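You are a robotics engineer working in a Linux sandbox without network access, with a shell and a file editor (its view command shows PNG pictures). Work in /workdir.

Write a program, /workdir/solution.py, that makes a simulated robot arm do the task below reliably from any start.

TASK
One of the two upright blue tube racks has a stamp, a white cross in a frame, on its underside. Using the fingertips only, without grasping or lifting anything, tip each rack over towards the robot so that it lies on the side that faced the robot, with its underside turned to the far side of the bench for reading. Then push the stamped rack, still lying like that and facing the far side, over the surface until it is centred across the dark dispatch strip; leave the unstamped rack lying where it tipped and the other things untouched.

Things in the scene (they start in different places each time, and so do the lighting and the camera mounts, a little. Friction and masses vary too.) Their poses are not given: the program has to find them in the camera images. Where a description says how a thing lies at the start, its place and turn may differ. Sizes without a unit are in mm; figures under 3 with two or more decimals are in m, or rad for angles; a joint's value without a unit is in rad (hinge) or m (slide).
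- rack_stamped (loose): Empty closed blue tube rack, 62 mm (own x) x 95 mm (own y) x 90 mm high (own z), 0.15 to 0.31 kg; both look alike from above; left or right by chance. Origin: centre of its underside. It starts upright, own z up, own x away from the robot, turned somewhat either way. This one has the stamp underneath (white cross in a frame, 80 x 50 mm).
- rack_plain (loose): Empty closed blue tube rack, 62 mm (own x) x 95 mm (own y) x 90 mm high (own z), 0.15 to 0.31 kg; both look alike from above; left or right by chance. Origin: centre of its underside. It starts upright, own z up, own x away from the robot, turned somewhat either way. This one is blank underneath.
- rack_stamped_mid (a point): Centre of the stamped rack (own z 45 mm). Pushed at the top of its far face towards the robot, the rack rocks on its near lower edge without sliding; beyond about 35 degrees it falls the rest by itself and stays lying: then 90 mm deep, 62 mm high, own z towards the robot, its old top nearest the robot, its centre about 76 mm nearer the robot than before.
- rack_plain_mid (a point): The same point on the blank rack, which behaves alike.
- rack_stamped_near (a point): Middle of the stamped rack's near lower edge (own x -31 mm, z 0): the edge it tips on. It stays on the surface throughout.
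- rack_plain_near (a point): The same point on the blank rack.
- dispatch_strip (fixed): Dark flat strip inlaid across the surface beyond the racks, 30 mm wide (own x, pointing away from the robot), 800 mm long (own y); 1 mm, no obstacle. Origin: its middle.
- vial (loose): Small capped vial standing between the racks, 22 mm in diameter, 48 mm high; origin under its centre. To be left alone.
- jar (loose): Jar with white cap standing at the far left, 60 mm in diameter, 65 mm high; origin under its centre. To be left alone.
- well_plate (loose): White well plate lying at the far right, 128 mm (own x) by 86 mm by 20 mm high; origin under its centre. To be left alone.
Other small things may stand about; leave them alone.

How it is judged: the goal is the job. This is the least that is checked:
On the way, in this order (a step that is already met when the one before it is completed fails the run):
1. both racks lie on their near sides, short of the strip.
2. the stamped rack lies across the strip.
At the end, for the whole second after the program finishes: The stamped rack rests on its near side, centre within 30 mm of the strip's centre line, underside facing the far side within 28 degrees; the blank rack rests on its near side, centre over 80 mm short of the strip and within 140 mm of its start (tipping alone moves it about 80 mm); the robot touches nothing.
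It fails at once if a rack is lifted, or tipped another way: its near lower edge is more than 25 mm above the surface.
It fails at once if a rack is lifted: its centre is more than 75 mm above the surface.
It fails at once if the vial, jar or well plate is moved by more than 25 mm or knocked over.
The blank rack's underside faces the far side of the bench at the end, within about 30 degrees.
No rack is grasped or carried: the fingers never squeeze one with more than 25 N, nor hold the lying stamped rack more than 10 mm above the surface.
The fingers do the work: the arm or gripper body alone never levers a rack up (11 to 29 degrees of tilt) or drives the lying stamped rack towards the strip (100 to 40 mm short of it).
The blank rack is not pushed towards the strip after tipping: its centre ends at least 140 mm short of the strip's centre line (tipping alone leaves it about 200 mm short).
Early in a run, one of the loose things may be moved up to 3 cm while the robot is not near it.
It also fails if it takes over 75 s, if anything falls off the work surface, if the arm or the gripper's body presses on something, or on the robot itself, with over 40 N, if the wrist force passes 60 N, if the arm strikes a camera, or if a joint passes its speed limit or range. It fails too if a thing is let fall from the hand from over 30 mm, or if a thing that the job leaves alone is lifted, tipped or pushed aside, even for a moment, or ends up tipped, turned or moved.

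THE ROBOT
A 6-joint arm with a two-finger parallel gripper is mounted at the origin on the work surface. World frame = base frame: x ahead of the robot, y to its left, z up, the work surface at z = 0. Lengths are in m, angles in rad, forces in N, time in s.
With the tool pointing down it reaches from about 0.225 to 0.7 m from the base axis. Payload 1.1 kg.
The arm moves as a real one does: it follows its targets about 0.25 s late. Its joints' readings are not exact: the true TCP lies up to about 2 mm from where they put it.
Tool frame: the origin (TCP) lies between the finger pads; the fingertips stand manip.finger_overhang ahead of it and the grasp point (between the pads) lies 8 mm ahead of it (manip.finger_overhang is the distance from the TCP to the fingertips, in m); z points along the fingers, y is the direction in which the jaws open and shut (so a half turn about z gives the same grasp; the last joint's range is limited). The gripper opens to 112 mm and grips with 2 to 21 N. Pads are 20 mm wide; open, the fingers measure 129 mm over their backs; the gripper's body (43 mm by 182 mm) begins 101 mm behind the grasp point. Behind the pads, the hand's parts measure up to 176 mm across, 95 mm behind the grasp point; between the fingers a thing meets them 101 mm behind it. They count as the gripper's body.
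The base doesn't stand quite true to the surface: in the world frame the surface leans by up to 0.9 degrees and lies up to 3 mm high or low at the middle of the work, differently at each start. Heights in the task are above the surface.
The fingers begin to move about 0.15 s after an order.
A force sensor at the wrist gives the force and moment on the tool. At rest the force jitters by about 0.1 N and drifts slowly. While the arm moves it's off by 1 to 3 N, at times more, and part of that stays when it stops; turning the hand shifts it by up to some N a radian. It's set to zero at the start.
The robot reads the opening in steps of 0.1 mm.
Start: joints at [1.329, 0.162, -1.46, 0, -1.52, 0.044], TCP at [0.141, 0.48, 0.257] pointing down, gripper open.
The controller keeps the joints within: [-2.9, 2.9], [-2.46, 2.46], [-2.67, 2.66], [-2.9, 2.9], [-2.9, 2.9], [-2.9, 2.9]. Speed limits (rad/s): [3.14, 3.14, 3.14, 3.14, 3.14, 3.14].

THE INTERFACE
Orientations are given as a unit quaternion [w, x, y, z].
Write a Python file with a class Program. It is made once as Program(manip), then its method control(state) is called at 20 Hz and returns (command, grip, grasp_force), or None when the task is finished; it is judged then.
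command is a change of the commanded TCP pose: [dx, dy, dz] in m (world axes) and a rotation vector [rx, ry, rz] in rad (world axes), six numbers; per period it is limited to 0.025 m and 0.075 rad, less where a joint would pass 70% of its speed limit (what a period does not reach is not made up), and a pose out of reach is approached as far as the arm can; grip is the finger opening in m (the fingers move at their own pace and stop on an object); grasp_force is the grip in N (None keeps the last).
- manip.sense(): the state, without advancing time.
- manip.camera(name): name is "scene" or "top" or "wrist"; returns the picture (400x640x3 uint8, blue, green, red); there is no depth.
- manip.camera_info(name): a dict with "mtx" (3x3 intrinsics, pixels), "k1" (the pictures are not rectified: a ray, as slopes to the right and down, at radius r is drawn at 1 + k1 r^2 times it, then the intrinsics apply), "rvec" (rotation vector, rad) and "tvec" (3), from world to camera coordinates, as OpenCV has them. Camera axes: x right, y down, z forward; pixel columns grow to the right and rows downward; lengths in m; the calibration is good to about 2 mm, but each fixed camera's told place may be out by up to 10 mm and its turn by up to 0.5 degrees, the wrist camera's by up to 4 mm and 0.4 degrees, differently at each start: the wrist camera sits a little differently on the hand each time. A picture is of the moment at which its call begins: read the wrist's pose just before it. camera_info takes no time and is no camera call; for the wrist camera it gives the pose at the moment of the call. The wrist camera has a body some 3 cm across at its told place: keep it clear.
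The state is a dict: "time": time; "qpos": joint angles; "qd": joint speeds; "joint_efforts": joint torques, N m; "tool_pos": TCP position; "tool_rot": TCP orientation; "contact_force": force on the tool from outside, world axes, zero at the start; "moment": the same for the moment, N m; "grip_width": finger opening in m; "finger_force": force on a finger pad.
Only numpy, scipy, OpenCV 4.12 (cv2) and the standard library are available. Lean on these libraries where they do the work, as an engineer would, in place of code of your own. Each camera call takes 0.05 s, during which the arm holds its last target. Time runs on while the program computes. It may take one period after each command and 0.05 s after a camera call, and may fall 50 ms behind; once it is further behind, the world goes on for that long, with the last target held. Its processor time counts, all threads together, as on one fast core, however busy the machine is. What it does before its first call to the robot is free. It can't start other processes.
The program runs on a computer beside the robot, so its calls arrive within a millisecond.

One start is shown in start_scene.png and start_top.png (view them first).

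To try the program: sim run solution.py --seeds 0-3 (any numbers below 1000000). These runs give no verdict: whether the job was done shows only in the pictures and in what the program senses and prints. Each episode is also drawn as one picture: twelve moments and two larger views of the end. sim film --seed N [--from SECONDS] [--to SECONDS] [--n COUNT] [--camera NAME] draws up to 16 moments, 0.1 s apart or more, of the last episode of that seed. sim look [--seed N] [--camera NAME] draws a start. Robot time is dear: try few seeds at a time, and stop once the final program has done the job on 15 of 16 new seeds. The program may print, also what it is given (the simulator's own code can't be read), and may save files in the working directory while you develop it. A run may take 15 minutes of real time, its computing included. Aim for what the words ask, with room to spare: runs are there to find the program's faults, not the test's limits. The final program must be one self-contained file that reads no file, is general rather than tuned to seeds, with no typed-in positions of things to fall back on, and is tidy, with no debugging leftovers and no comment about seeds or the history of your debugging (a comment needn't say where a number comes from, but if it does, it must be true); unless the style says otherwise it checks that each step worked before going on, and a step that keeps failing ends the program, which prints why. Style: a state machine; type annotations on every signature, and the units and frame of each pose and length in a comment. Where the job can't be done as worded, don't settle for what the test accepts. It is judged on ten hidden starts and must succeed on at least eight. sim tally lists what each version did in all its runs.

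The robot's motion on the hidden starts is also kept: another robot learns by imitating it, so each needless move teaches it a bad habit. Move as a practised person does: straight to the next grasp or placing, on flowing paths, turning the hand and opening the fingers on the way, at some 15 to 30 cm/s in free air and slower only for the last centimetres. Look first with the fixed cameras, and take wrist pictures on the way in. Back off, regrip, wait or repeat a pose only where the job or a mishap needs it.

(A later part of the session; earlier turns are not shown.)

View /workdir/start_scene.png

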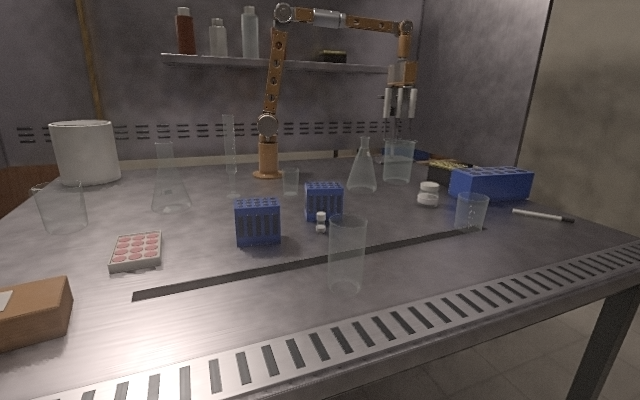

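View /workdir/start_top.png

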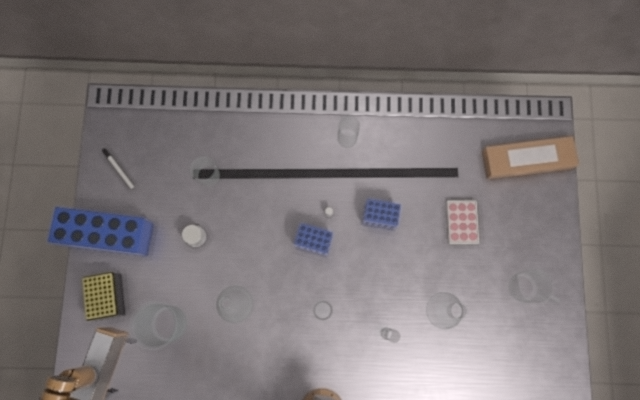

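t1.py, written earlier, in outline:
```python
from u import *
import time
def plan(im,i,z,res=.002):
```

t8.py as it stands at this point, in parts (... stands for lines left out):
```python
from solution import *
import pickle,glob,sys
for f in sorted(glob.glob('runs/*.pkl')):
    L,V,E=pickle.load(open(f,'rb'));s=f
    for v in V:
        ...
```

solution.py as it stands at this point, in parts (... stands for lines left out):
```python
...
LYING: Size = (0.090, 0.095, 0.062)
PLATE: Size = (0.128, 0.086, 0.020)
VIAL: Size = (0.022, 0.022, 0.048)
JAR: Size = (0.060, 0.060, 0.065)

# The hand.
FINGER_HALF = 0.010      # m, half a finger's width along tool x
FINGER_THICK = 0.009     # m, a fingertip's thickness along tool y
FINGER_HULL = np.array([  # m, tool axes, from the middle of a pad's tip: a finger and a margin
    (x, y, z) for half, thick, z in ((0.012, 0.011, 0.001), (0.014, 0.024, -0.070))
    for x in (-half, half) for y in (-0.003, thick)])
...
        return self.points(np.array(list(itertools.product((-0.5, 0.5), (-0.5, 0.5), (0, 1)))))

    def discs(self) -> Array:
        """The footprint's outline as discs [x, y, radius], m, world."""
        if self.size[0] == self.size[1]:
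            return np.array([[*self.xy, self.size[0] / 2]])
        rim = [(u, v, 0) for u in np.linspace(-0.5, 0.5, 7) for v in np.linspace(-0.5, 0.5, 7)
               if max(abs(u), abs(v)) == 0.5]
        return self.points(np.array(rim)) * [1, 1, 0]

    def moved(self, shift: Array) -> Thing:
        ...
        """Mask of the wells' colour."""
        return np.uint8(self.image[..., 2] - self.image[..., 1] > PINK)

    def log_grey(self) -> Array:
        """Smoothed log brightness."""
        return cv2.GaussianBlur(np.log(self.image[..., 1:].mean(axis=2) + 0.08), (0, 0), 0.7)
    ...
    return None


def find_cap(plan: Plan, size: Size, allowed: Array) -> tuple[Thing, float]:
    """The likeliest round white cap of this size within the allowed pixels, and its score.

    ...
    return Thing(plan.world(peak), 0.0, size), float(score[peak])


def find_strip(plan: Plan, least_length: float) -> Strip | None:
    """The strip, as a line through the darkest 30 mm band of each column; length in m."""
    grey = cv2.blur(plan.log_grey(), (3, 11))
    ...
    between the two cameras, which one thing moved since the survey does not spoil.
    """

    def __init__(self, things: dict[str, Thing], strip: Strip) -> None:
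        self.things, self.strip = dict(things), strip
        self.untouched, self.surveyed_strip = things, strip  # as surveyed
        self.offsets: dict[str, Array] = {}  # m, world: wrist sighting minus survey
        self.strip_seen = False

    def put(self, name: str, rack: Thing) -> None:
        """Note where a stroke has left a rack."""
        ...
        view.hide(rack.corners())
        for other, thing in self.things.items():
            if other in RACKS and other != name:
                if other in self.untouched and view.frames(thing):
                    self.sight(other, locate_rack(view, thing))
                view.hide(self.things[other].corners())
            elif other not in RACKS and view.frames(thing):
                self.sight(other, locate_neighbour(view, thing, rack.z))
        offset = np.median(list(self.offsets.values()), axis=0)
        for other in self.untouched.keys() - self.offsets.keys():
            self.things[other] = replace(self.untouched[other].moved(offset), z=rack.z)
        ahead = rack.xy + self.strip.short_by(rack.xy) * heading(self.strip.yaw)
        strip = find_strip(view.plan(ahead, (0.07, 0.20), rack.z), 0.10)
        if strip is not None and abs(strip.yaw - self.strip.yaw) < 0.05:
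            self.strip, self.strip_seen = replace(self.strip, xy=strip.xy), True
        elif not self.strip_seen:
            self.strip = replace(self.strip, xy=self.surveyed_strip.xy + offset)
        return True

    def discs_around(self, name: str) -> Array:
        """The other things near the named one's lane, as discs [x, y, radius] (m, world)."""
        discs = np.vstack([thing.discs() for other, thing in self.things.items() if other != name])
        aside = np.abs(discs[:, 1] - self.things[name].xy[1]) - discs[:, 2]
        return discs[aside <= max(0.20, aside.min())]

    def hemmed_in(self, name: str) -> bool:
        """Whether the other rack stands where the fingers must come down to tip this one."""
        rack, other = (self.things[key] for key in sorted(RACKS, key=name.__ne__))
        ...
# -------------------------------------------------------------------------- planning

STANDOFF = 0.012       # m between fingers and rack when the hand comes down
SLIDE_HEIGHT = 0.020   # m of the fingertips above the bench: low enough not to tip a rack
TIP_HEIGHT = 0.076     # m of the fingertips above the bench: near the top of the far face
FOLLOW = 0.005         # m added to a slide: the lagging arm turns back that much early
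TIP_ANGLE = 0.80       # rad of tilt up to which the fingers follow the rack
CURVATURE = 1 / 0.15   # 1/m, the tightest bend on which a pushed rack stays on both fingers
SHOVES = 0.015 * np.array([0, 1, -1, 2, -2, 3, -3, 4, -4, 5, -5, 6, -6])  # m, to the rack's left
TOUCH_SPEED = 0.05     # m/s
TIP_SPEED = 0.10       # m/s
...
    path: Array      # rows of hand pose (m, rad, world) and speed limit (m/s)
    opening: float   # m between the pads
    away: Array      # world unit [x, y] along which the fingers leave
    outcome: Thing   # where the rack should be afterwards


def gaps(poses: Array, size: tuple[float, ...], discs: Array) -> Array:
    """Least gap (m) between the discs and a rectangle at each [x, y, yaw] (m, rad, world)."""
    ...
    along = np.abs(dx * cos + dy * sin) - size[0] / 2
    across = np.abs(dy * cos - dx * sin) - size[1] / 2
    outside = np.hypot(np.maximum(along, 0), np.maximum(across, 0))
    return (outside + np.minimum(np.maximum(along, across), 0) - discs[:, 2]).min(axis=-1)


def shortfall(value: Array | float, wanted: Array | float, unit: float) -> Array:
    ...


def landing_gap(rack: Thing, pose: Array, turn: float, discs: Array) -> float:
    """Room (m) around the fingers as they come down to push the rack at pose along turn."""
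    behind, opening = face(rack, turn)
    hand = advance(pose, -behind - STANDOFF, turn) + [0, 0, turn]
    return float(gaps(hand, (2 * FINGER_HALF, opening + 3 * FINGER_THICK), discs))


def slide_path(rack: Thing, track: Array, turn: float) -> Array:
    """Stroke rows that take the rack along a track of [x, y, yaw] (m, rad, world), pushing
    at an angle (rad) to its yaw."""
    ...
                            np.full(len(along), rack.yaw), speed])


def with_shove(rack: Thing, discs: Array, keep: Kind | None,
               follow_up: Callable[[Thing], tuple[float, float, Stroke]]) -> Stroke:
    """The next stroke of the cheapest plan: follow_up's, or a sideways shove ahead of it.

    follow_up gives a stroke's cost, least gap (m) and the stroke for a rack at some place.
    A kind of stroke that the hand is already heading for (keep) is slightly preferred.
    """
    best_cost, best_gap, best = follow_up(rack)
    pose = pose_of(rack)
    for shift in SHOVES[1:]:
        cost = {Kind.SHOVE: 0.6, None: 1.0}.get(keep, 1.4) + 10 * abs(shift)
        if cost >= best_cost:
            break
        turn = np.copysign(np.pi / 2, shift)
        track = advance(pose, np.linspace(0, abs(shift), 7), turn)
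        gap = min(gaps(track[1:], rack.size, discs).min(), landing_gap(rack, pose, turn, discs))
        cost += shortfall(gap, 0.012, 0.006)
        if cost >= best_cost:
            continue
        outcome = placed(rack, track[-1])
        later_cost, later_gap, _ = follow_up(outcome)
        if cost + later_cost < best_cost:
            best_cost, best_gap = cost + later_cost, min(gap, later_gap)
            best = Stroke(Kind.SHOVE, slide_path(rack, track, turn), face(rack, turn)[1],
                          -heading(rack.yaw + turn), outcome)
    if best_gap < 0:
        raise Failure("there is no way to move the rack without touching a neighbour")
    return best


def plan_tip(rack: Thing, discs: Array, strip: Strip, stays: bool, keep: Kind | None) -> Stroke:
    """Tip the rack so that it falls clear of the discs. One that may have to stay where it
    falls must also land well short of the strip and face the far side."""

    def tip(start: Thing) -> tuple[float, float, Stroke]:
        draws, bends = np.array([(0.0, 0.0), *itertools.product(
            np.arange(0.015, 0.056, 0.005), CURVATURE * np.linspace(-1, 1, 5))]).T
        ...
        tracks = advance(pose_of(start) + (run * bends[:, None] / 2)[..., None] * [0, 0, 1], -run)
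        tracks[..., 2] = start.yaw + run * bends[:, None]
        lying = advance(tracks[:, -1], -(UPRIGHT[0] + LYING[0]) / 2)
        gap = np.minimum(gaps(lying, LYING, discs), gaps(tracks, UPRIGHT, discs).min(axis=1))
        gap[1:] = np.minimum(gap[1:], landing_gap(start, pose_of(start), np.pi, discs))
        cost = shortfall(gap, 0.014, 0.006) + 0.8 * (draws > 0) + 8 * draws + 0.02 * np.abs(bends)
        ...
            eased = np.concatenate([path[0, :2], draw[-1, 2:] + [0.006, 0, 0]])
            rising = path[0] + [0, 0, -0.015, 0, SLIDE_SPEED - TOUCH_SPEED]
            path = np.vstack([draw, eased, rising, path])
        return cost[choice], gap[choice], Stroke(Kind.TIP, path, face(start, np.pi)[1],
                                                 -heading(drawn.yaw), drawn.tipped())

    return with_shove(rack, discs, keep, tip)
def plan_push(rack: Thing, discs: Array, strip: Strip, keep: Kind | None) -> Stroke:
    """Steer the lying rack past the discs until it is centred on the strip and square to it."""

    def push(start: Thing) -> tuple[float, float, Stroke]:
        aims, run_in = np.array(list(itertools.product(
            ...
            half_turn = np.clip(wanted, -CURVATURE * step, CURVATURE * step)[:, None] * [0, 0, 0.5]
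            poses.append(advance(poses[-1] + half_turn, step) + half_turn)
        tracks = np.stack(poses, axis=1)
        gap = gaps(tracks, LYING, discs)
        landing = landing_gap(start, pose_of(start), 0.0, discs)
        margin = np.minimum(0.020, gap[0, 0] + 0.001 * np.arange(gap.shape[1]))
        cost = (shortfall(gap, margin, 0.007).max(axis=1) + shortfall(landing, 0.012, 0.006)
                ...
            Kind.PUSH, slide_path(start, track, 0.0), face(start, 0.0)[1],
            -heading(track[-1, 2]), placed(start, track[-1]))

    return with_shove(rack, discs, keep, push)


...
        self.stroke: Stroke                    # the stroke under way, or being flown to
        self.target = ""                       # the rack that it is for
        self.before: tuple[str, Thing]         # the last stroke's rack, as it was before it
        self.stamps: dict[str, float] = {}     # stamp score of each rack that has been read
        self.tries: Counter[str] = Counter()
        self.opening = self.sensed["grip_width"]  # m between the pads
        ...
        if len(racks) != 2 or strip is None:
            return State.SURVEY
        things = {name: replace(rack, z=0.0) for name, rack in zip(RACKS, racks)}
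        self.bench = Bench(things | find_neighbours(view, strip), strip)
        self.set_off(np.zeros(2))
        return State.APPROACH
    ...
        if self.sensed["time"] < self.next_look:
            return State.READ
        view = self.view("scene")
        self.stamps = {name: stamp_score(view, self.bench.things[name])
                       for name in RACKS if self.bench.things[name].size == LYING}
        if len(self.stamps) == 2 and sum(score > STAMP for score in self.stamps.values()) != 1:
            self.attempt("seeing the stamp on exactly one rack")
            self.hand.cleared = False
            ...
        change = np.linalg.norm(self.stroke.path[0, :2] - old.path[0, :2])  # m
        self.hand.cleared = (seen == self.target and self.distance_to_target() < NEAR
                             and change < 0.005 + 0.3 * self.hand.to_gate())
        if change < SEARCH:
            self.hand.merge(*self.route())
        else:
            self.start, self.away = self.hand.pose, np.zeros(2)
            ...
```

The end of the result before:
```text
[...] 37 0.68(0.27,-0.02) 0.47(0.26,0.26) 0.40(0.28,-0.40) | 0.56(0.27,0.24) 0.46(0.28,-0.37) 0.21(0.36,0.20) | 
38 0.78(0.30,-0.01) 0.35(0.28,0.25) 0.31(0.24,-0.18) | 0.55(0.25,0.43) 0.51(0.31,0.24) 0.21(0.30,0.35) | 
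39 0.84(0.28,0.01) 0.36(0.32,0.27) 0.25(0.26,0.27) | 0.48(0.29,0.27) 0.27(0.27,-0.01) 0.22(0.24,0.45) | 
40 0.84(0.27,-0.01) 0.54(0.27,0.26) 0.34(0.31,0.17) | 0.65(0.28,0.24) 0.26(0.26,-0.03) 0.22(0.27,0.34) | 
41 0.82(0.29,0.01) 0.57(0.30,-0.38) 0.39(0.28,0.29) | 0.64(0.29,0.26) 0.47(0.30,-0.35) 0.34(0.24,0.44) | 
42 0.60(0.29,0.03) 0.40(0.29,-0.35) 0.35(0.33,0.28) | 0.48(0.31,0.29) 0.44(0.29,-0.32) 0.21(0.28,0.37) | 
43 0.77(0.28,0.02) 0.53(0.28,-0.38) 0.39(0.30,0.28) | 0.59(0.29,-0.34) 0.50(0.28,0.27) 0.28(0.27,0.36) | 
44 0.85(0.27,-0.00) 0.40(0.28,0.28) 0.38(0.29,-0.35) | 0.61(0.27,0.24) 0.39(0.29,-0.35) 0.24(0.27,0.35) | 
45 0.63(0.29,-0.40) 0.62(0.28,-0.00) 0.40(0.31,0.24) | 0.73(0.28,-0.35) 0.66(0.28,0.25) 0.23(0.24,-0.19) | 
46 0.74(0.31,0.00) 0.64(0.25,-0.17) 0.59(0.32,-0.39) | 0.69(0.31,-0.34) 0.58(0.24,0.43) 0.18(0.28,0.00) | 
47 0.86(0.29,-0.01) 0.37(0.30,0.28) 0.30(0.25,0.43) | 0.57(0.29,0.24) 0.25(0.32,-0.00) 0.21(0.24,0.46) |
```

```bash
cd /workdir; python3 - <<'E'
s=open('solution.py').read()
def cut(s,x,y,new):
    i=s.index(x);j=s.index(y,i) if y else len(s);return s[:i]+new+s[j:]
def rep(a,b):
    global s
    assert a in s,a
    s=s.replace(a,b)
s=cut(s,"def find_cap(","def find_strip(",'''def ring_scores(plan: Plan, radius: float, faint: float) -> tuple[Array, Array]:
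    """For a circle of this radius (m) about each pixel: how much of it is an edge of either
    sign, and how much of it is brighter inside. Slopes of log brightness under faint fade out."""
    grey = plan.log_grey()
    gx, gy = (cv2.Sobel(grey, cv2.CV_32F, *order, scale=1 / 8) for order in ((1, 0), (0, 1)))
    gx, gy = np.array([gx, gy]) * plan.plain() / np.sqrt(gx**2 + gy**2 + faint**2)
    distance, angle = polar_grid(radius)
    ring = np.exp(-0.5 * ((distance - radius) / PLAN_STEP) ** 2)
    ring /= ring.sum()
    roundness = (cv2.filter2D(gx**2 - gy**2, -1, ring * np.cos(2 * angle))
                 + cv2.filter2D(2 * gx * gy, -1, ring * np.sin(2 * angle)))
    outward = cv2.filter2D(gx, -1, ring * np.cos(angle)) + cv2.filter2D(gy, -1, ring * np.sin(angle))
    return roundness, -outward


def polar_grid(radius: float) -> tuple[Array, Array]:
    """Distance (m) and angle (rad) of each pixel of a plan kernel a little over radius (m)."""
    half = int(radius / PLAN_STEP) + 4
    y, x = np.ogrid[-half:half + 1, -half:half + 1]
    return PLAN_STEP * np.hypot(x, y), np.arctan2(y, x)


def find_cap(plan: Plan, size: Size, allowed: Array) -> tuple[Thing, float]:
    """The likeliest round white cap of this size within the allowed pixels, and its score.

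    A cap can be brighter or darker than the glaring bench, so the score adds up a round
    edge, a bright inside and a warm tint.
    """
    radius = 0.96 * size[0] / 2
    roundness, bright = ring_scores(plan, radius, 0.012)
    distance, plain = polar_grid(radius)[0], plan.plain()
    inside, outside = distance < radius, distance > radius + 2 * PLAN_STEP
    tint = cv2.filter2D((plan.image[..., 2] - plan.image[..., 0]) * plain, -1,
                        inside / inside.sum() - outside / outside.sum())
    score = roundness + (0.6 if size == VIAL else 0.1) * bright + np.clip(12 * tint, -0.4, 0.4)
    score *= allowed & (cv2.erode(plain, np.ones((5, 5))) > 0)
    peak = np.unravel_index(np.argmax(score), score.shape)
    return Thing(plan.world(peak), 0.0, size), float(score[peak])


def find_glassware(view: View, nearest: float) -> Array:
    """Flasks and beakers on the robot's side of world x = nearest (m), where the hand comes
    down to push, as discs [x, y, radius, tall] (m, world); a flask's neck is a tall disc."""
    plan = view.plan(np.array([nearest - 0.18, 0.0]), (0.12, BENCH_HALF[1]), 0.02)
    discs = []
    for radius, least in ((FLASK_RADIUS, 0.36), (BEAKER_RADIUS, 0.56)):
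        score = ring_scores(plan, radius, 0.005)[0]
        peaks = (score > least) & (score == cv2.dilate(score, np.ones((31, 31))))
        for xy in plan.world(np.argwhere(peaks)):
            discs.append([*xy, radius, 0])
            if radius == FLASK_RADIUS:
                discs.append([*xy, NECK_RADIUS, 1])
    return np.reshape(discs, (-1, 4))


''')
rep('''    def log_grey(self)''','''    def plain(self) -> Array:
        """1 where the camera saw something that is neither rack nor well, else 0."""
        coloured = cv2.dilate(self.blue() | self.pink(), np.ones((3, 3))) > 0
        return np.float32(self.clear & ~coloured)

    def log_grey(self)''')
rep("JAR: Size = (0.060, 0.060, 0.065)\n","JAR: Size = (0.060, 0.060, 0.065)\nBEAKER_RADIUS, FLASK_RADIUS, NECK_RADIUS = 0.024, 0.049, 0.020  # m, of the glassware\n")
rep("FINGER_HULL =","BODY = (0.043, 0.182)    # m, the gripper's body along tool x and y\nFINGER_HULL =")
rep('''outline as discs [x, y, radius], m, world."""''','''outline as discs [x, y, radius, tall] (m, world). A disc is tall
        if it reaches up to the gripper's body; none of these does."""''')
rep("[[*self.xy, self.size[0] / 2]]","[[*self.xy, self.size[0] / 2, 0.0]]")
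rep("return self.points(np.array(rim)) * [1, 1, 0]","return np.pad(self.points(np.array(rim))[:, :2], ((0, 0), (0, 2)))")
rep("- discs[:, 2]).min(axis=-1)","- discs[:, 2]).min(\n        axis=-1, initial=1.0)")
rep('''    return (outside + np.minimum(np.maximum(along, across), 0) - discs[:, 2]).min(
        axis=-1, initial=1.0)''','''    inside = np.minimum(np.maximum(along, across), 0)
    return (outside + inside - discs[:, 2]).min(axis=-1, initial=1.0)''')
rep('''around the fingers as they come down to''','''around the hand as it comes down to''')
rep('''    return float(gaps(hand, (2 * FINGER_HALF, opening + 3 * FINGER_THICK), discs))''','''    fingers = 2 * FINGER_HALF, opening + 3 * FINGER_THICK
    return float(min(gaps(hand, fingers, discs), gaps(hand, BODY, discs[discs[:, 3] > 0])))''')
s=cut(s,'''        """The other things near''',"    def hemmed_in",'''        """What stands near the named thing's lane, as discs [x, y, radius, tall] (m, world)."""
        others = [thing.discs() for other, thing in self.things.items() if other != name]
        discs = np.vstack([*others, self.glassware + [*self.offset, 0, 0]])
        return discs[np.abs(discs[:, 1] - self.things[name].xy[1]) - discs[:, 2] < 0.20]

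''')
rep("def __init__(self, things: dict[str, Thing], strip: Strip) -> None:","def __init__(self, things: dict[str, Thing], strip: Strip, glassware: Array) -> None:")
rep("        self.strip_seen = False\n","        self.offset = np.zeros(2)            # m, world: their median\n        self.strip_seen = False\n")
rep("strip  # as surveyed\n","strip  # as surveyed\n        self.glassware = glassware           # discs (m, world), as surveyed\n")
rep("        offset = np.median","        self.offset = np.median")
rep("moved(offset)","moved(self.offset)");rep("xy + offset)","xy + self.offset)")
rep("if other in self.untouched and view.frames(thing):","if view.frames(thing):")
rep("        self.bench = Bench(things | find_neighbours(view, strip), strip)","        glassware = find_glassware(view, min(rack.xy[0] for rack in racks))\n        self.bench = Bench(things | find_neighbours(view, strip), strip, glassware)")
rep("SLIDE_HEIGHT = 0.020 ","SLIDE_HEIGHT = 0.022 ")
# gap lives in the stroke; give up only after the close look
rep("    outcome: Thing   # where the rack should be afterwards\n","    outcome: Thing   # where the rack should be afterwards\n    gap: float       # m, the least room to any neighbour on the way\n")
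s=cut(s,"def with_shove(","def plan_tip(",'''def with_shove(rack: Thing, discs: Array, keep: Kind | None,
               follow_up: Callable[[Thing], tuple[float, Stroke]]) -> Stroke:
    """The next stroke of the cheapest plan: follow_up's, or a sideways shove ahead of it.

    follow_up gives the cost and the stroke for a rack at some place. The kind of stroke
    that the hand is already heading for (keep) is slightly preferred.
    """
    best_cost, best = follow_up(rack)
    pose = pose_of(rack)
    for shift in SHOVES:
        cost = {Kind.SHOVE: 0.6, None: 1.0}.get(keep, 1.4) + 10 * abs(shift)
        if cost >= best_cost:
            break
        turn = np.copysign(np.pi / 2, shift)
        track = advance(pose, np.linspace(0, abs(shift), 7), turn)
        crowding, gap = slide_crowding(rack, track, turn, discs, 0.014)
        if cost + crowding >= best_cost:
            continue
        outcome = placed(rack, track[-1])
        cost += crowding + follow_up(outcome)[0]
        if cost < best_cost:
            best_cost, best = cost, Stroke(
                Kind.SHOVE, slide_path(rack, track, turn), face(rack, turn)[1],
                -heading(rack.yaw + turn), outcome, gap)
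    return best


''')
rep("def slide_path(",'''def slide_crowding(rack: Thing, tracks: Array, turn: float, discs: Array,
                   room: float) -> tuple[Array, Array]:
    """Cost of, and least gap (m) in, sliding the rack along each track of [x, y, yaw] (m, rad,
    world). It should keep room (m) from the discs, or gain it if it starts with less."""
    gap = gaps(tracks, rack.size, discs)
    landing = landing_gap(rack, pose_of(rack), turn, discs)
    run = np.linalg.norm(tracks[..., :2] - rack.xy, axis=-1)
    wanted = np.minimum(room, gap[..., :1] + 0.08 * run)
    cost = shortfall(gap, wanted, 0.007).max(axis=-1) + shortfall(landing, 0.012, 0.006)
    return cost, np.minimum(gap[..., 1:].min(axis=-1), landing)


def slide_path(''')
rep("np.array([0, 1, -1, 2","np.array([1, -1, 2")
rep("tuple[float, float, Stroke]:","tuple[float, Stroke]:")
s=cut(s,"        gap = np.minimum(gaps(lying","        if stays:",'''        crowding, draw_gap = slide_crowding(start, tracks, np.pi, discs, 0.014)
        gap = gaps(lying, LYING, discs)
        cost = (shortfall(gap, 0.014, 0.006)
                + (draws > 0) * (0.8 + crowding + 8 * draws + 0.02 * np.abs(bends)))
        gap[1:] = np.minimum(gap, draw_gap)[1:]
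''')
rep('''        return cost[choice], gap[choice], Stroke(Kind.TIP, path, face(start, np.pi)[1],
                                                 -heading(drawn.yaw), drawn.tipped())''','''        return cost[choice], Stroke(Kind.TIP, path, face(start, np.pi)[1], -heading(drawn.yaw),
                                    drawn.tipped(), gap[choice])''')
s=cut(s,"        gap = gaps(tracks, LYING, discs)\n        landing","    return with_shove(rack, discs, keep, push)",'''        crowding, gap = slide_crowding(start, tracks, 0.0, discs, 0.020)
        cost = (crowding + ((tracks[:, -1, 2] - strip.yaw) / 0.25) ** 2
                + 0.3 * np.abs(np.diff(tracks[..., 2])).sum(axis=1)
                + 2 * np.abs(tracks[:, -1, 1] - start.xy[1]))
        choice = int(np.argmin(cost))
        track = tracks[choice]
        return cost[choice], Stroke(Kind.PUSH, slide_path(start, track, 0.0), face(start, 0.0)[1],
                                    -heading(track[-1, 2]), placed(start, track[-1]), gap[choice])

''')
rep('''        if change < SEARCH:
''','''        if self.hand.cleared and self.stroke.gap < 0:
            raise Failure(f"the {self.target} cannot be moved without touching a neighbour")
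        if change < SEARCH:
''')
rep('''        self.stamps = {name: stamp_score(view, self.bench.things[name])
                       for name in RACKS if self.bench.things[name].size == LYING}
''','''        for name in RACKS:
            if self.bench.things[name].size == LYING:
                score = stamp_score(view, self.bench.things[name])
                self.stamps[name] = max(score, self.stamps.get(name, score))
''')
rep("# stamp score of each rack that has been read","# best stamp score of each rack that was read")
open('solution.py','w').write(s)
E
cat > t10.py <<'E'
from solution import *
from t1 import S
import time,collections
rng=np.random.default_rng(0);C=collections.Counter();T=[];G=[]
for k,(im,i) in enumerate(S):
  t=time.process_time();v=View(i,im);racks=sorted(find_racks(v),key=lambda r:-r.xy[1]);strip=find_strip(v.plan(BENCH_CENTRE,BENCH_HALF,0.),.3)
  nb=find_neighbours(v,strip);gl=find_glassware(v,min(r.xy[0] for r in racks));t=time.process_time()-t
  if len(racks)!=2 or len(nb)!=3 or (gl[:,0]>.33).any(): print('survey',k,len(racks),len(nb),gl.round(2))
  for rep in range(8):
    th=dict(zip(RACKS,racks))|nb;n=RACKS[rep%2];stamped=RACKS[rep//2%2]
    while 1:
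        m=th[n].moved(heading(rng.uniform(0,7))*rng.uniform(.015,.03))
        if gaps(pose_of(m),UPRIGHT,np.vstack([x.discs() for o,x in th.items() if o!=n]))>.003:break
    th[n]=m;b=Bench(th,strip,gl);order=sorted(RACKS,key=b.hemmed_in);s=[];mg=1
    for n in order+[stamped]:
        for _ in range(4):
            r=b.things[n];t=time.process_time();d=b.discs_around(n)
            st=plan_push(r,d,b.strip,None) if r.size==LYING else plan_tip(r,d,b.strip,n==order[0] or n!=stamped,None)
            T.append(time.process_time()-t);s.append(st.kind.name+('d' if st.kind is Kind.TIP and len(st.path)>17 else '')+f'{st.gap*1000:.0f}');mg=min(mg,st.gap)
            b.put(n,st.outcome)
            if st.kind is not Kind.SHOVE:break
    bl=[x for x in RACKS if x!=stamped][0];B=b.things[bl]
    C[' '.join(x.rstrip('-0123456789') for x in s)]+=1;G.append(mg)
    if mg<.006 or strip.short_by(B.xy)<.148 or abs(B.yaw)>.44 or np.linalg.norm(B.xy-racks[RACKS.index(bl)].xy)>.13: print(k,rep,s,order[0],'blank',strip.short_by(B.xy).round(3),round(B.yaw,2),np.linalg.norm(B.xy-racks[RACKS.index(bl)].xy).round(3))
print(C,np.percentile(T,[50,95,100]),len(G),np.mean(np.array(G)<0))
E
OMP_NUM_THREADS=1 python3 t10.py
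cat > t11.py <<'E'
from solution import *
import pickle,glob
rng=np.random.default_rng(1);res=[]
for f in sorted(glob.glob('runs/*.pkl')):
    L,V,E=pickle.load(open(f,'rb'))
    for v in V:
        if v['name']!='wrist':continue
        w=View(v['info'],v['im']);st=v['st'];tool=Rotation.from_quat(st["tool_rot"], scalar_first=True);fh=FINGER_HULL+[0,st['grip_width']/2,.019]
        for s in(1,-1): w.hide(st['tool_pos']+tool.apply(fh*[1,s,1]))
        for k in RACKS:
            t=Thing(*v['things'][k])
            for n in range(4):
                g=replace(t.moved(heading(rng.uniform(0,7))*rng.uniform(0,.04)),yaw=t.yaw+rng.uniform(-.08,.08),z=t.z+rng.uniform(-.005,.005))
                if not w.frames(g):continue
                r=locate_rack(w,g);e=np.nan if r is None else np.linalg.norm(r.xy-t.xy);res.append(e)
                if not e<.003: print(f,round(v['t'],2),v['state'],k,w.frames(t),None if r is None else ((r.xy-t.xy).round(4),round(r.yaw-t.yaw,3),round(r.z-t.z,4)))
            if w.frames(t) and v['state']=='CHECK' and t.size==LYING:
                up=replace(t.moved(.076*heading(t.yaw)),size=UPRIGHT)
                if locate_rack(w,up): print('lying seen as upright',f,v['t'])
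            if w.frames(t) and t.size==UPRIGHT and locate_rack(w,t.tipped()): print('upright seen as lying',f,v['t'])
print(len(res),np.nanpercentile(res,[50,95]))
E
python3 t11.py
```

```text
survey 0 2 3 [[ 0.29 -0.34  0.05  0.  ]
 [ 0.29 -0.34  0.02  1.  ]
 [ 0.3   0.26  0.05  0.  ]
 [ 0.3   0.26  0.02  1.  ]
 [ 0.49 -0.35  0.05  0.  ]
 [ 0.49 -0.35  0.02  1.  ]
 [ 0.29  0.01  0.02  0.  ]
 [ 0.49  0.33  0.02  0.  ]]
survey 5 2 3 [[ 0.29  0.26  0.05  0.  ]
 [ 0.29  0.26  0.02  1.  ]
 [ 0.45 -0.37  0.05  0.  ]
 [ 0.45 -0.37  0.02  1.  ]]
5 3 ['TIP55', 'TIPd4', 'PUSH13'] left rack blank 0.203 -0.35 0.076
survey 6 2 3 [[ 0.28  0.25  0.05  0.  ]
 [ 0.28  0.25  0.02  1.  ]
 [ 0.27 -0.    0.02  0.  ]
 [ 0.45  0.43  0.02  0.  ]]
survey 7 2 3 [[ 0.23  0.43  0.05  0.  ]
 [ 0.23  0.43  0.02  1.  ]
 [ 0.29  0.25  0.05  0.  ]
 [ 0.29  0.25  0.02  1.  ]
 [ 0.44  0.19  0.05  0.  ]
 [ 0.44  0.19  0.02  1.  ]
 [ 0.44 -0.36  0.05  0.  ]
 [ 0.44 -0.36  0.02  1.  ]
 [ 0.28  0.01  0.02  0.  ]]
7 0 ['SHOVE-12', 'TIPd13', 'TIP69', 'PUSH16'] left rack blank 0.21 -0.35 0.076
7 1 ['SHOVE-15', 'TIPd-2', 'TIP83', 'PUSH7'] left rack blank 0.198 -0.35 0.059
7 2 ['SHOVE1', 'TIPd2', 'TIP69', 'PUSH72'] left rack blank 0.262 0.47 0.156
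7 3 ['SHOVE-15', 'TIPd-2', 'TIP70', 'PUSH74'] left rack blank 0.274 0.44 0.161
7 4 ['SHOVE-28', 'TIP12', 'TIP69', 'SHOVE-3', 'PUSH-13'] left rack blank 0.21 -0.35 0.076
7 5 ['SHOVE-15', 'TIPd-2', 'TIP53', 'PUSH7'] left rack blank 0.188 -0.35 0.063
7 6 ['SHOVE-25', 'TIP14', 'TIP69', 'PUSH72'] left rack blank 0.266 0.17 0.133
7 7 ['SHOVE-15', 'TIPd-2', 'TIP65', 'PUSH68'] left rack blank 0.274 0.44 0.161
survey 13 2 3 [[ 0.29 -0.34  0.05  0.  ]
 [ 0.29 -0.34  0.02  1.  ]
 [ 0.29  0.25  0.05  0.  ]
 [ 0.29  0.25  0.02  1.  ]
 [ 0.46  0.4   0.05  0.  ]
 [ 0.46  0.4   0.02  1.  ]
 [ 0.28  0.01  0.02  0.  ]
 [ 0.45  0.37  0.02  0.  ]
 [ 0.45  0.42  0.02  0.  ]]
13 4 ['TIP11', 'TIP61', 'PUSH-10'] left rack blank 0.227 -0.31 0.076
survey 21 2 3 [[ 0.27  0.27  0.05  0.  ]
 [ 0.27  0.27  0.02  1.  ]
 [ 0.28 -0.32  0.05  0.  ]
 [ 0.28 -0.32  0.02  1.  ]
 [ 0.47  0.18  0.05  0.  ]
 [ 0.47  0.18  0.02  1.  ]
 [ 0.27  0.02  0.02  0.  ]
 [ 0.43  0.37  0.02  0.  ]]
21 0 ['SHOVE5', 'TIPd4', 'TIP58', 'PUSH5'] left rack blank 0.155 -0.32 0.076
21 1 ['SHOVE-13', 'TIP6', 'TIP36', 'PUSH8'] left rack blank 0.154 -0.32 0.086
21 3 ['SHOVE-13', 'TIP6', 'TIP78', 'PUSH81'] left rack blank 0.201 -0.04 0.118
21 4 ['SHOVE-19', 'TIPd-1', 'TIP58', 'PUSH6'] left rack blank 0.155 -0.32 0.076
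21 5 ['SHOVE-13', 'TIP6', 'TIP37', 'PUSH8'] left rack blank 0.158 -0.32 0.089
21 6 ['TIPd-65', 'TIP58', 'PUSH60'] left rack blank 0.28 -0.4 0.16
21 7 ['SHOVE-13', 'TIP6', 'TIP50', 'PUSH53'] left rack blank 0.201 -0.04 0.118
survey 24 2 3 [[ 0.23  0.43  0.05  0.  ]
 [ 0.23  0.43  0.02  1.  ]
 [ 0.29  0.24  0.05  0.  ]
 [ 0.29  0.24  0.02  1.  ]
 [ 0.46 -0.42  0.05  0.  ]
 [ 0.46 -0.42  0.02  1.  ]
 [ 0.28 -0.    0.02  0.  ]]
survey 25 2 3 [[ 0.24  0.43  0.05  0.  ]
 [ 0.24  0.43  0.02  1.  ]
 [ 0.3   0.25  0.05  0.  ]
 [ 0.3   0.25  0.02  1.  ]
 [ 0.43  0.23  0.05  0.  ]
 [ 0.43  0.23  0.02  1.  ]
 [ 0.3  -0.    0.02  0.  ]]
25 0 ['SHOVE-19', 'TIP19', 'TIP47', 'PUSH20'] left rack blank 0.169 -0.16 0.076
25 1 ['TIPd-24', 'TIP59', 'PUSH-10'] left rack blank 0.156 -0.16 0.067
25 2 ['TIPd-53', 'TIP47', 'PUSH46'] left rack blank 0.36 0.37 0.144
25 3 ['TIPd-24', 'TIP71', 'PUSH69'] left rack blank 0.329 0.48 0.121
25 4 ['SHOVE-20', 'TIP26', 'TIP47', 'PUSH25'] left rack blank 0.169 -0.16 0.076
25 5 ['TIPd-24', 'TIPd62', 'PUSH-10'] left rack blank 0.159 -0.16 0.071
25 6 ['TIPd-28', 'TIP47', 'PUSH46'] left rack blank 0.315 0.55 0.107
25 7 ['TIPd-24', 'TIP68', 'PUSH67'] left rack blank 0.329 0.48 0.121
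survey 27 2 3 [[ 0.26  0.43  0.05  0.  ]
 [ 0.26  0.43  0.02  1.  ]
 [ 0.3  -0.35  0.05  0.  ]
 [ 0.3  -0.35  0.02  1.  ]
 [ 0.45  0.15  0.05  0.  ]
 [ 0.45  0.15  0.02  1.  ]
 [ 0.3   0.    0.02  0.  ]]
27 0 ['SHOVE-15', 'TIPd5', 'SHOVE62', 'TIPd20', 'PUSH9'] left rack blank 0.159 0.27 0.113
27 1 ['SHOVE4', 'TIPd5', 'TIPd14', 'PUSH9'] left rack blank 0.159 0.29 0.11
27 2 ['SHOVE-16', 'TIP15', 'SHOVE62', 'TIP26', 'PUSH23'] left rack blank 0.275 0.02 0.132
27 3 ['SHOVE4', 'TIPd5', 'SHOVE66', 'TIP16', 'PUSH16'] left rack blank 0.292 0.28 0.151
27 4 ['SHOVE-10', 'TIPd2', 'SHOVE62', 'TIPd20', 'PUSH9'] left rack blank 0.159 0.27 0.113
27 5 ['SHOVE4', 'TIPd5', 'SHOVE86', 'TIPd18', 'PUSH9'] left rack blank 0.151 0.32 0.103
27 6 ['SHOVE-20', 'TIP13', 'SHOVE62', 'TIP26', 'PUSH23'] left rack blank 0.279 0.02 0.134
27 7 ['SHOVE4', 'TIPd5', 'SHOVE40', 'TIP13', 'PUSH13'] left rack blank 0.292 0.28 0.151
survey 29 2 3 [[ 0.21  0.41  0.05  0.  ]
 [ 0.21  0.41  0.02  1.  ]
 [ 0.28  0.24  0.05  0.  ]
 [ 0.28  0.24  0.02  1.  ]
 [ 0.38  0.5   0.05  0.  ]
 [ 0.38  0.5   0.02  1.  ]
 [ 0.28 -0.02  0.02  0.  ]]
31 2 ['TIP59', 'SHOVE20', 'TIP15', 'PUSH5'] left rack blank 0.206 -0.27 0.061
31 6 ['TIP46', 'SHOVE8', 'TIP15', 'PUSH5'] left rack blank 0.2 -0.27 0.048
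survey 33 2 3 [[ 0.25  0.44  0.05  0.  ]
 [ 0.25  0.44  0.02  1.  ]
 [ 0.3   0.25  0.05  0.  ]
 [ 0.3   0.25  0.02  1.  ]
 [ 0.42 -0.37  0.05  0.  ]
 [ 0.42 -0.37  0.02  1.  ]
 [ 0.29  0.    0.02  0.  ]]
survey 34 2 3 [[ 0.49 -0.41  0.05  0.  ]
 [ 0.49 -0.41  0.02  1.  ]
 [ 0.49  0.32  0.05  0.  ]
 [ 0.49  0.32  0.02  1.  ]
 [ 0.28  0.01  0.02  0.  ]
 [ 0.47  0.34  0.02  0.  ]]
survey 36 2 3 [[ 0.29  0.29  0.05  0.  ]
 [ 0.29  0.29  0.02  1.  ]
 [ 0.47 -0.4   0.05  0.  ]
 [ 0.47 -0.4   0.02  1.  ]
 [ 0.49  0.24  0.05  0.  ]
 [ 0.49  0.24  0.02  1.  ]
 [ 0.28  0.03  0.02  0.  ]
 [ 0.44  0.37  0.02  0.  ]]
36 0 ['SHOVE1', 'TIPd6', 'TIP45', 'PUSH14'] left rack blank 0.165 0.13 0.076
36 1 ['SHOVE-20', 'TIPd5', 'TIP58', 'PUSH13'] left rack blank 0.187 0.13 0.097
36 2 ['SHOVE-21', 'TIP10', 'TIP45', 'PUSH35'] left rack blank 0.236 -0.01 0.126
36 3 ['SHOVE-20', 'TIPd5', 'TIP56', 'PUSH47'] left rack blank 0.267 0.22 0.156
36 4 ['SHOVE-8', 'TIP9', 'TIP45', 'PUSH9'] left rack blank 0.165 0.13 0.076
36 5 ['SHOVE-20', 'TIPd5', 'TIP33', 'PUSH13'] left rack blank 0.173 0.13 0.088
36 6 ['SHOVE-4', 'TIPd-1', 'TIP45', 'PUSH35'] left rack blank 0.263 0.32 0.153
36 7 ['SHOVE-20', 'TIPd5', 'TIP47', 'PUSH38'] left rack blank 0.267 0.22 0.156
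survey 38 2 3 [[ 0.25  0.43  0.05  0.  ]
 [ 0.25  0.43  0.02  1.  ]
 [ 0.3   0.24  0.05  0.  ]
 [ 0.3   0.24  0.02  1.  ]
 [ 0.43  0.14  0.05  0.  ]
 [ 0.43  0.14  0.02  1.  ]
 [ 0.3  -0.01  0.02  0.  ]]
38 0 ['TIPd-17', 'TIP108', 'PUSH-9'] left rack blank 0.222 -0.02 0.076
38 1 ['TIPd-22', 'TIP107', 'PUSH-16'] left rack blank 0.242 -0.02 0.096
38 2 ['SHOVE-22', 'TIPd7', 'TIP108', 'PUSH108'] left rack blank 0.313 0.24 0.113
38 3 ['TIPd-22', 'TIP106', 'PUSH106'] left rack blank 0.339 0.34 0.13
38 4 ['TIPd-4', 'TIP108', 'PUSH-13'] left rack blank 0.222 -0.02 0.076
38 5 ['TIPd-22', 'TIP85', 'PUSH-16'] left rack blank 0.208 -0.02 0.066
38 6 ['TIPd-2', 'TIP108', 'PUSH108'] left rack blank 0.331 0.27 0.128
38 7 ['TIPd-22', 'TIP87', 'PUSH87'] left rack blank 0.339 0.34 0.13
survey 40 2 3 [[ 0.28  0.24  0.05  0.  ]
 [ 0.28  0.24  0.02  1.  ]
 [ 0.43 -0.42  0.05  0.  ]
 [ 0.43 -0.42  0.02  1.  ]
 [ 0.27 -0.01  0.02  0.  ]]
survey 41 2 3 [[ 0.24  0.45  0.05  0.  ]
 [ 0.24  0.45  0.02  1.  ]
 [ 0.29  0.26  0.05  0.  ]
 [ 0.29  0.26  0.02  1.  ]
 [ 0.3  -0.35  0.05  0.  ]
 [ 0.3  -0.35  0.02  1.  ]
 [ 0.47 -0.07  0.05  0.  ]
 [ 0.47 -0.07  0.02  1.  ]
 [ 0.29  0.01  0.02  0.  ]
 [ 0.3  -0.38  0.02  0.  ]]
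41 0 ['TIP71', 'SHOVE-15', 'TIPd9', 'PUSH71'] left rack blank 0.263 0.33 0.15
41 1 ['TIP64', 'SHOVE-32', 'TIPd-27', 'PUSH27'] left rack blank 0.289 -0.07 0.17
41 2 ['TIP71', 'SHOVE-15', 'TIPd9', 'PUSH15'] left rack blank 0.182 0.07 0.062
41 3 ['TIP64', 'SHOVE-2', 'TIP21', 'PUSH20'] left rack blank 0.196 0.07 0.076
41 4 ['TIP79', 'SHOVE-15', 'TIPd9', 'PUSH79'] left rack blank 0.263 0.33 0.15
41 5 ['TIP64', 'SHOVE-30', 'TIPd-18', 'PUSH33'] left rack blank 0.306 -0.14 0.18
41 6 ['TIP83', 'SHOVE-15', 'TIPd9', 'PUSH15'] left rack blank 0.205 0.07 0.087
survey 45 2 3 [[ 0.28  0.25  0.05  0.  ]
 [ 0.28  0.25  0.02  1.  ]
 [ 0.28 -0.35  0.05  0.  ]
 [ 0.28 -0.35  0.02  1.  ]
 [ 0.48 -0.43  0.05  0.  ]
 [ 0.48 -0.43  0.02  1.  ]
 [ 0.27 -0.    0.02  0.  ]
 [ 0.29 -0.35  0.02  0.  ]
 [ 0.29 -0.4   0.02  0.  ]]
survey 46 2 3 [[ 0.3  -0.34  0.05  0.  ]
 [ 0.3  -0.34  0.02  1.  ]
 [ 0.46  0.35  0.05  0.  ]
 [ 0.46  0.35  0.02  1.  ]
 [ 0.3   0.    0.02  0.  ]
 [ 0.32 -0.39  0.02  0.  ]
 [ 0.47  0.36  0.02  0.  ]]
survey 47 2 3 [[ 0.22  0.43  0.05  0.  ]
 [ 0.22  0.43  0.02  1.  ]
 [ 0.29  0.24  0.05  0.  ]
 [ 0.29  0.24  0.02  1.  ]
 [ 0.41 -0.02  0.05  0.  ]
 [ 0.41 -0.02  0.02  1.  ]
 [ 0.23 -0.2   0.02  0.  ]
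 [ 0.29 -0.    0.02  0.  ]]
47 0 ['TIPd-1', 'TIP18', 'PUSH7'] left rack blank 0.196 0.17 0.076
47 1 ['TIPd-27', 'TIP19', 'PUSH-11'] left rack blank 0.215 0.17 0.096
47 2 ['SHOVE-20', 'TIP22', 'TIP18', 'PUSH18'] left rack blank 0.283 -0.19 0.08
47 3 ['TIPd-27', 'TIP33', 'PUSH31'] left rack blank 0.344 -0.49 0.121
47 4 ['TIPd-1', 'TIP18', 'PUSH7'] left rack blank 0.196 0.17 0.076
47 5 ['TIPd-27', 'TIP44', 'PUSH-11'] left rack blank 0.207 0.17 0.088
47 6 ['TIPd-2', 'TIP18', 'PUSH18'] left rack blank 0.32 -0.49 0.11
47 7 ['TIPd-27', 'SHOVE42', 'TIP18', 'PUSH18'] left rack blank 0.344 -0.49 0.121
Counter({'TIP TIP PUSH': 248, 'TIPd TIP PUSH': 50, 'SHOVE TIPd TIP PUSH': 15, 'TIP TIP SHOVE PUSH': 14, 'TIP TIPd PUSH': 12, 'SHOVE TIP TIP PUSH': 12, 'TIP SHOVE TIPd PUSH': 9, 'TIP SHOVE TIP PUSH': 5, 'TIPd TIPd PUSH': 4, 'SHOVE TIPd SHOVE TIPd PUSH': 3, 'TIPd TIP SHOVE SHOVE PUSH': 2, 'SHOVE TIP SHOVE TIP PUSH': 2, 'SHOVE TIPd SHOVE TIP PUSH': 2, 'SHOVE TIP TIP SHOVE PUSH': 1, 'TIPd TIP SHOVE PUSH': 1, 'SHOVE TIP TIPd SHOVE PUSH': 1, 'TIP TIPd SHOVE PUSH': 1, 'SHOVE TIPd TIPd PUSH': 1, 'TIPd SHOVE TIP PUSH': 1}) [0.00322704 0.02518215 0.10270262] 384 0.14583333333333334
upright seen as lying runs/102256624.pkl 2.15
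upright seen as lying runs/102256624.pkl 2.45
upright seen as lying runs/102256624.pkl 2.75
upright seen as lying runs/102256624.pkl 3.2
upright seen as lying runs/102256624.pkl 3.5
lying seen as upright runs/102256624.pkl 5.55
upright seen as lying runs/102256624.pkl 6.35
upright seen as lying runs/83961583.pkl 1.75
upright seen as lying runs/83961583.pkl 2.45
upright seen as lying runs/83961583.pkl 2.75
lying seen as upright runs/83961583.pkl 4.75
upright seen as lying runs/85518359.pkl 2.5
upright seen as lying runs/85518359.pkl 2.9
lying seen as upright runs/85518359.pkl 4.95
upright seen as lying runs/85518359.pkl 6.2
upright seen as lying runs/94163086.pkl 1.6
upright seen as lying runs/94163086.pkl 1.95
upright seen as lying runs/94163086.pkl 2.25
upright seen as lying runs/94163086.pkl 2.55
lying seen as upright runs/94163086.pkl 4.7
upright seen as lying runs/94163086.pkl 6.2
upright seen as lying runs/94163086.pkl 6.5
lying seen as upright runs/94163086.pkl 8.55
upright seen as lying runs/98562165.pkl 1.7
upright seen as lying runs/98562165.pkl 2.4
upright seen as lying runs/98562165.pkl 2.8
lying seen as upright runs/98562165.pkl 6.4
upright seen as lying runs/98562165.pkl 7.6
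lying seen as upright runs/98562165.pkl 9.65
154 [0.00016828 0.00061374]
```

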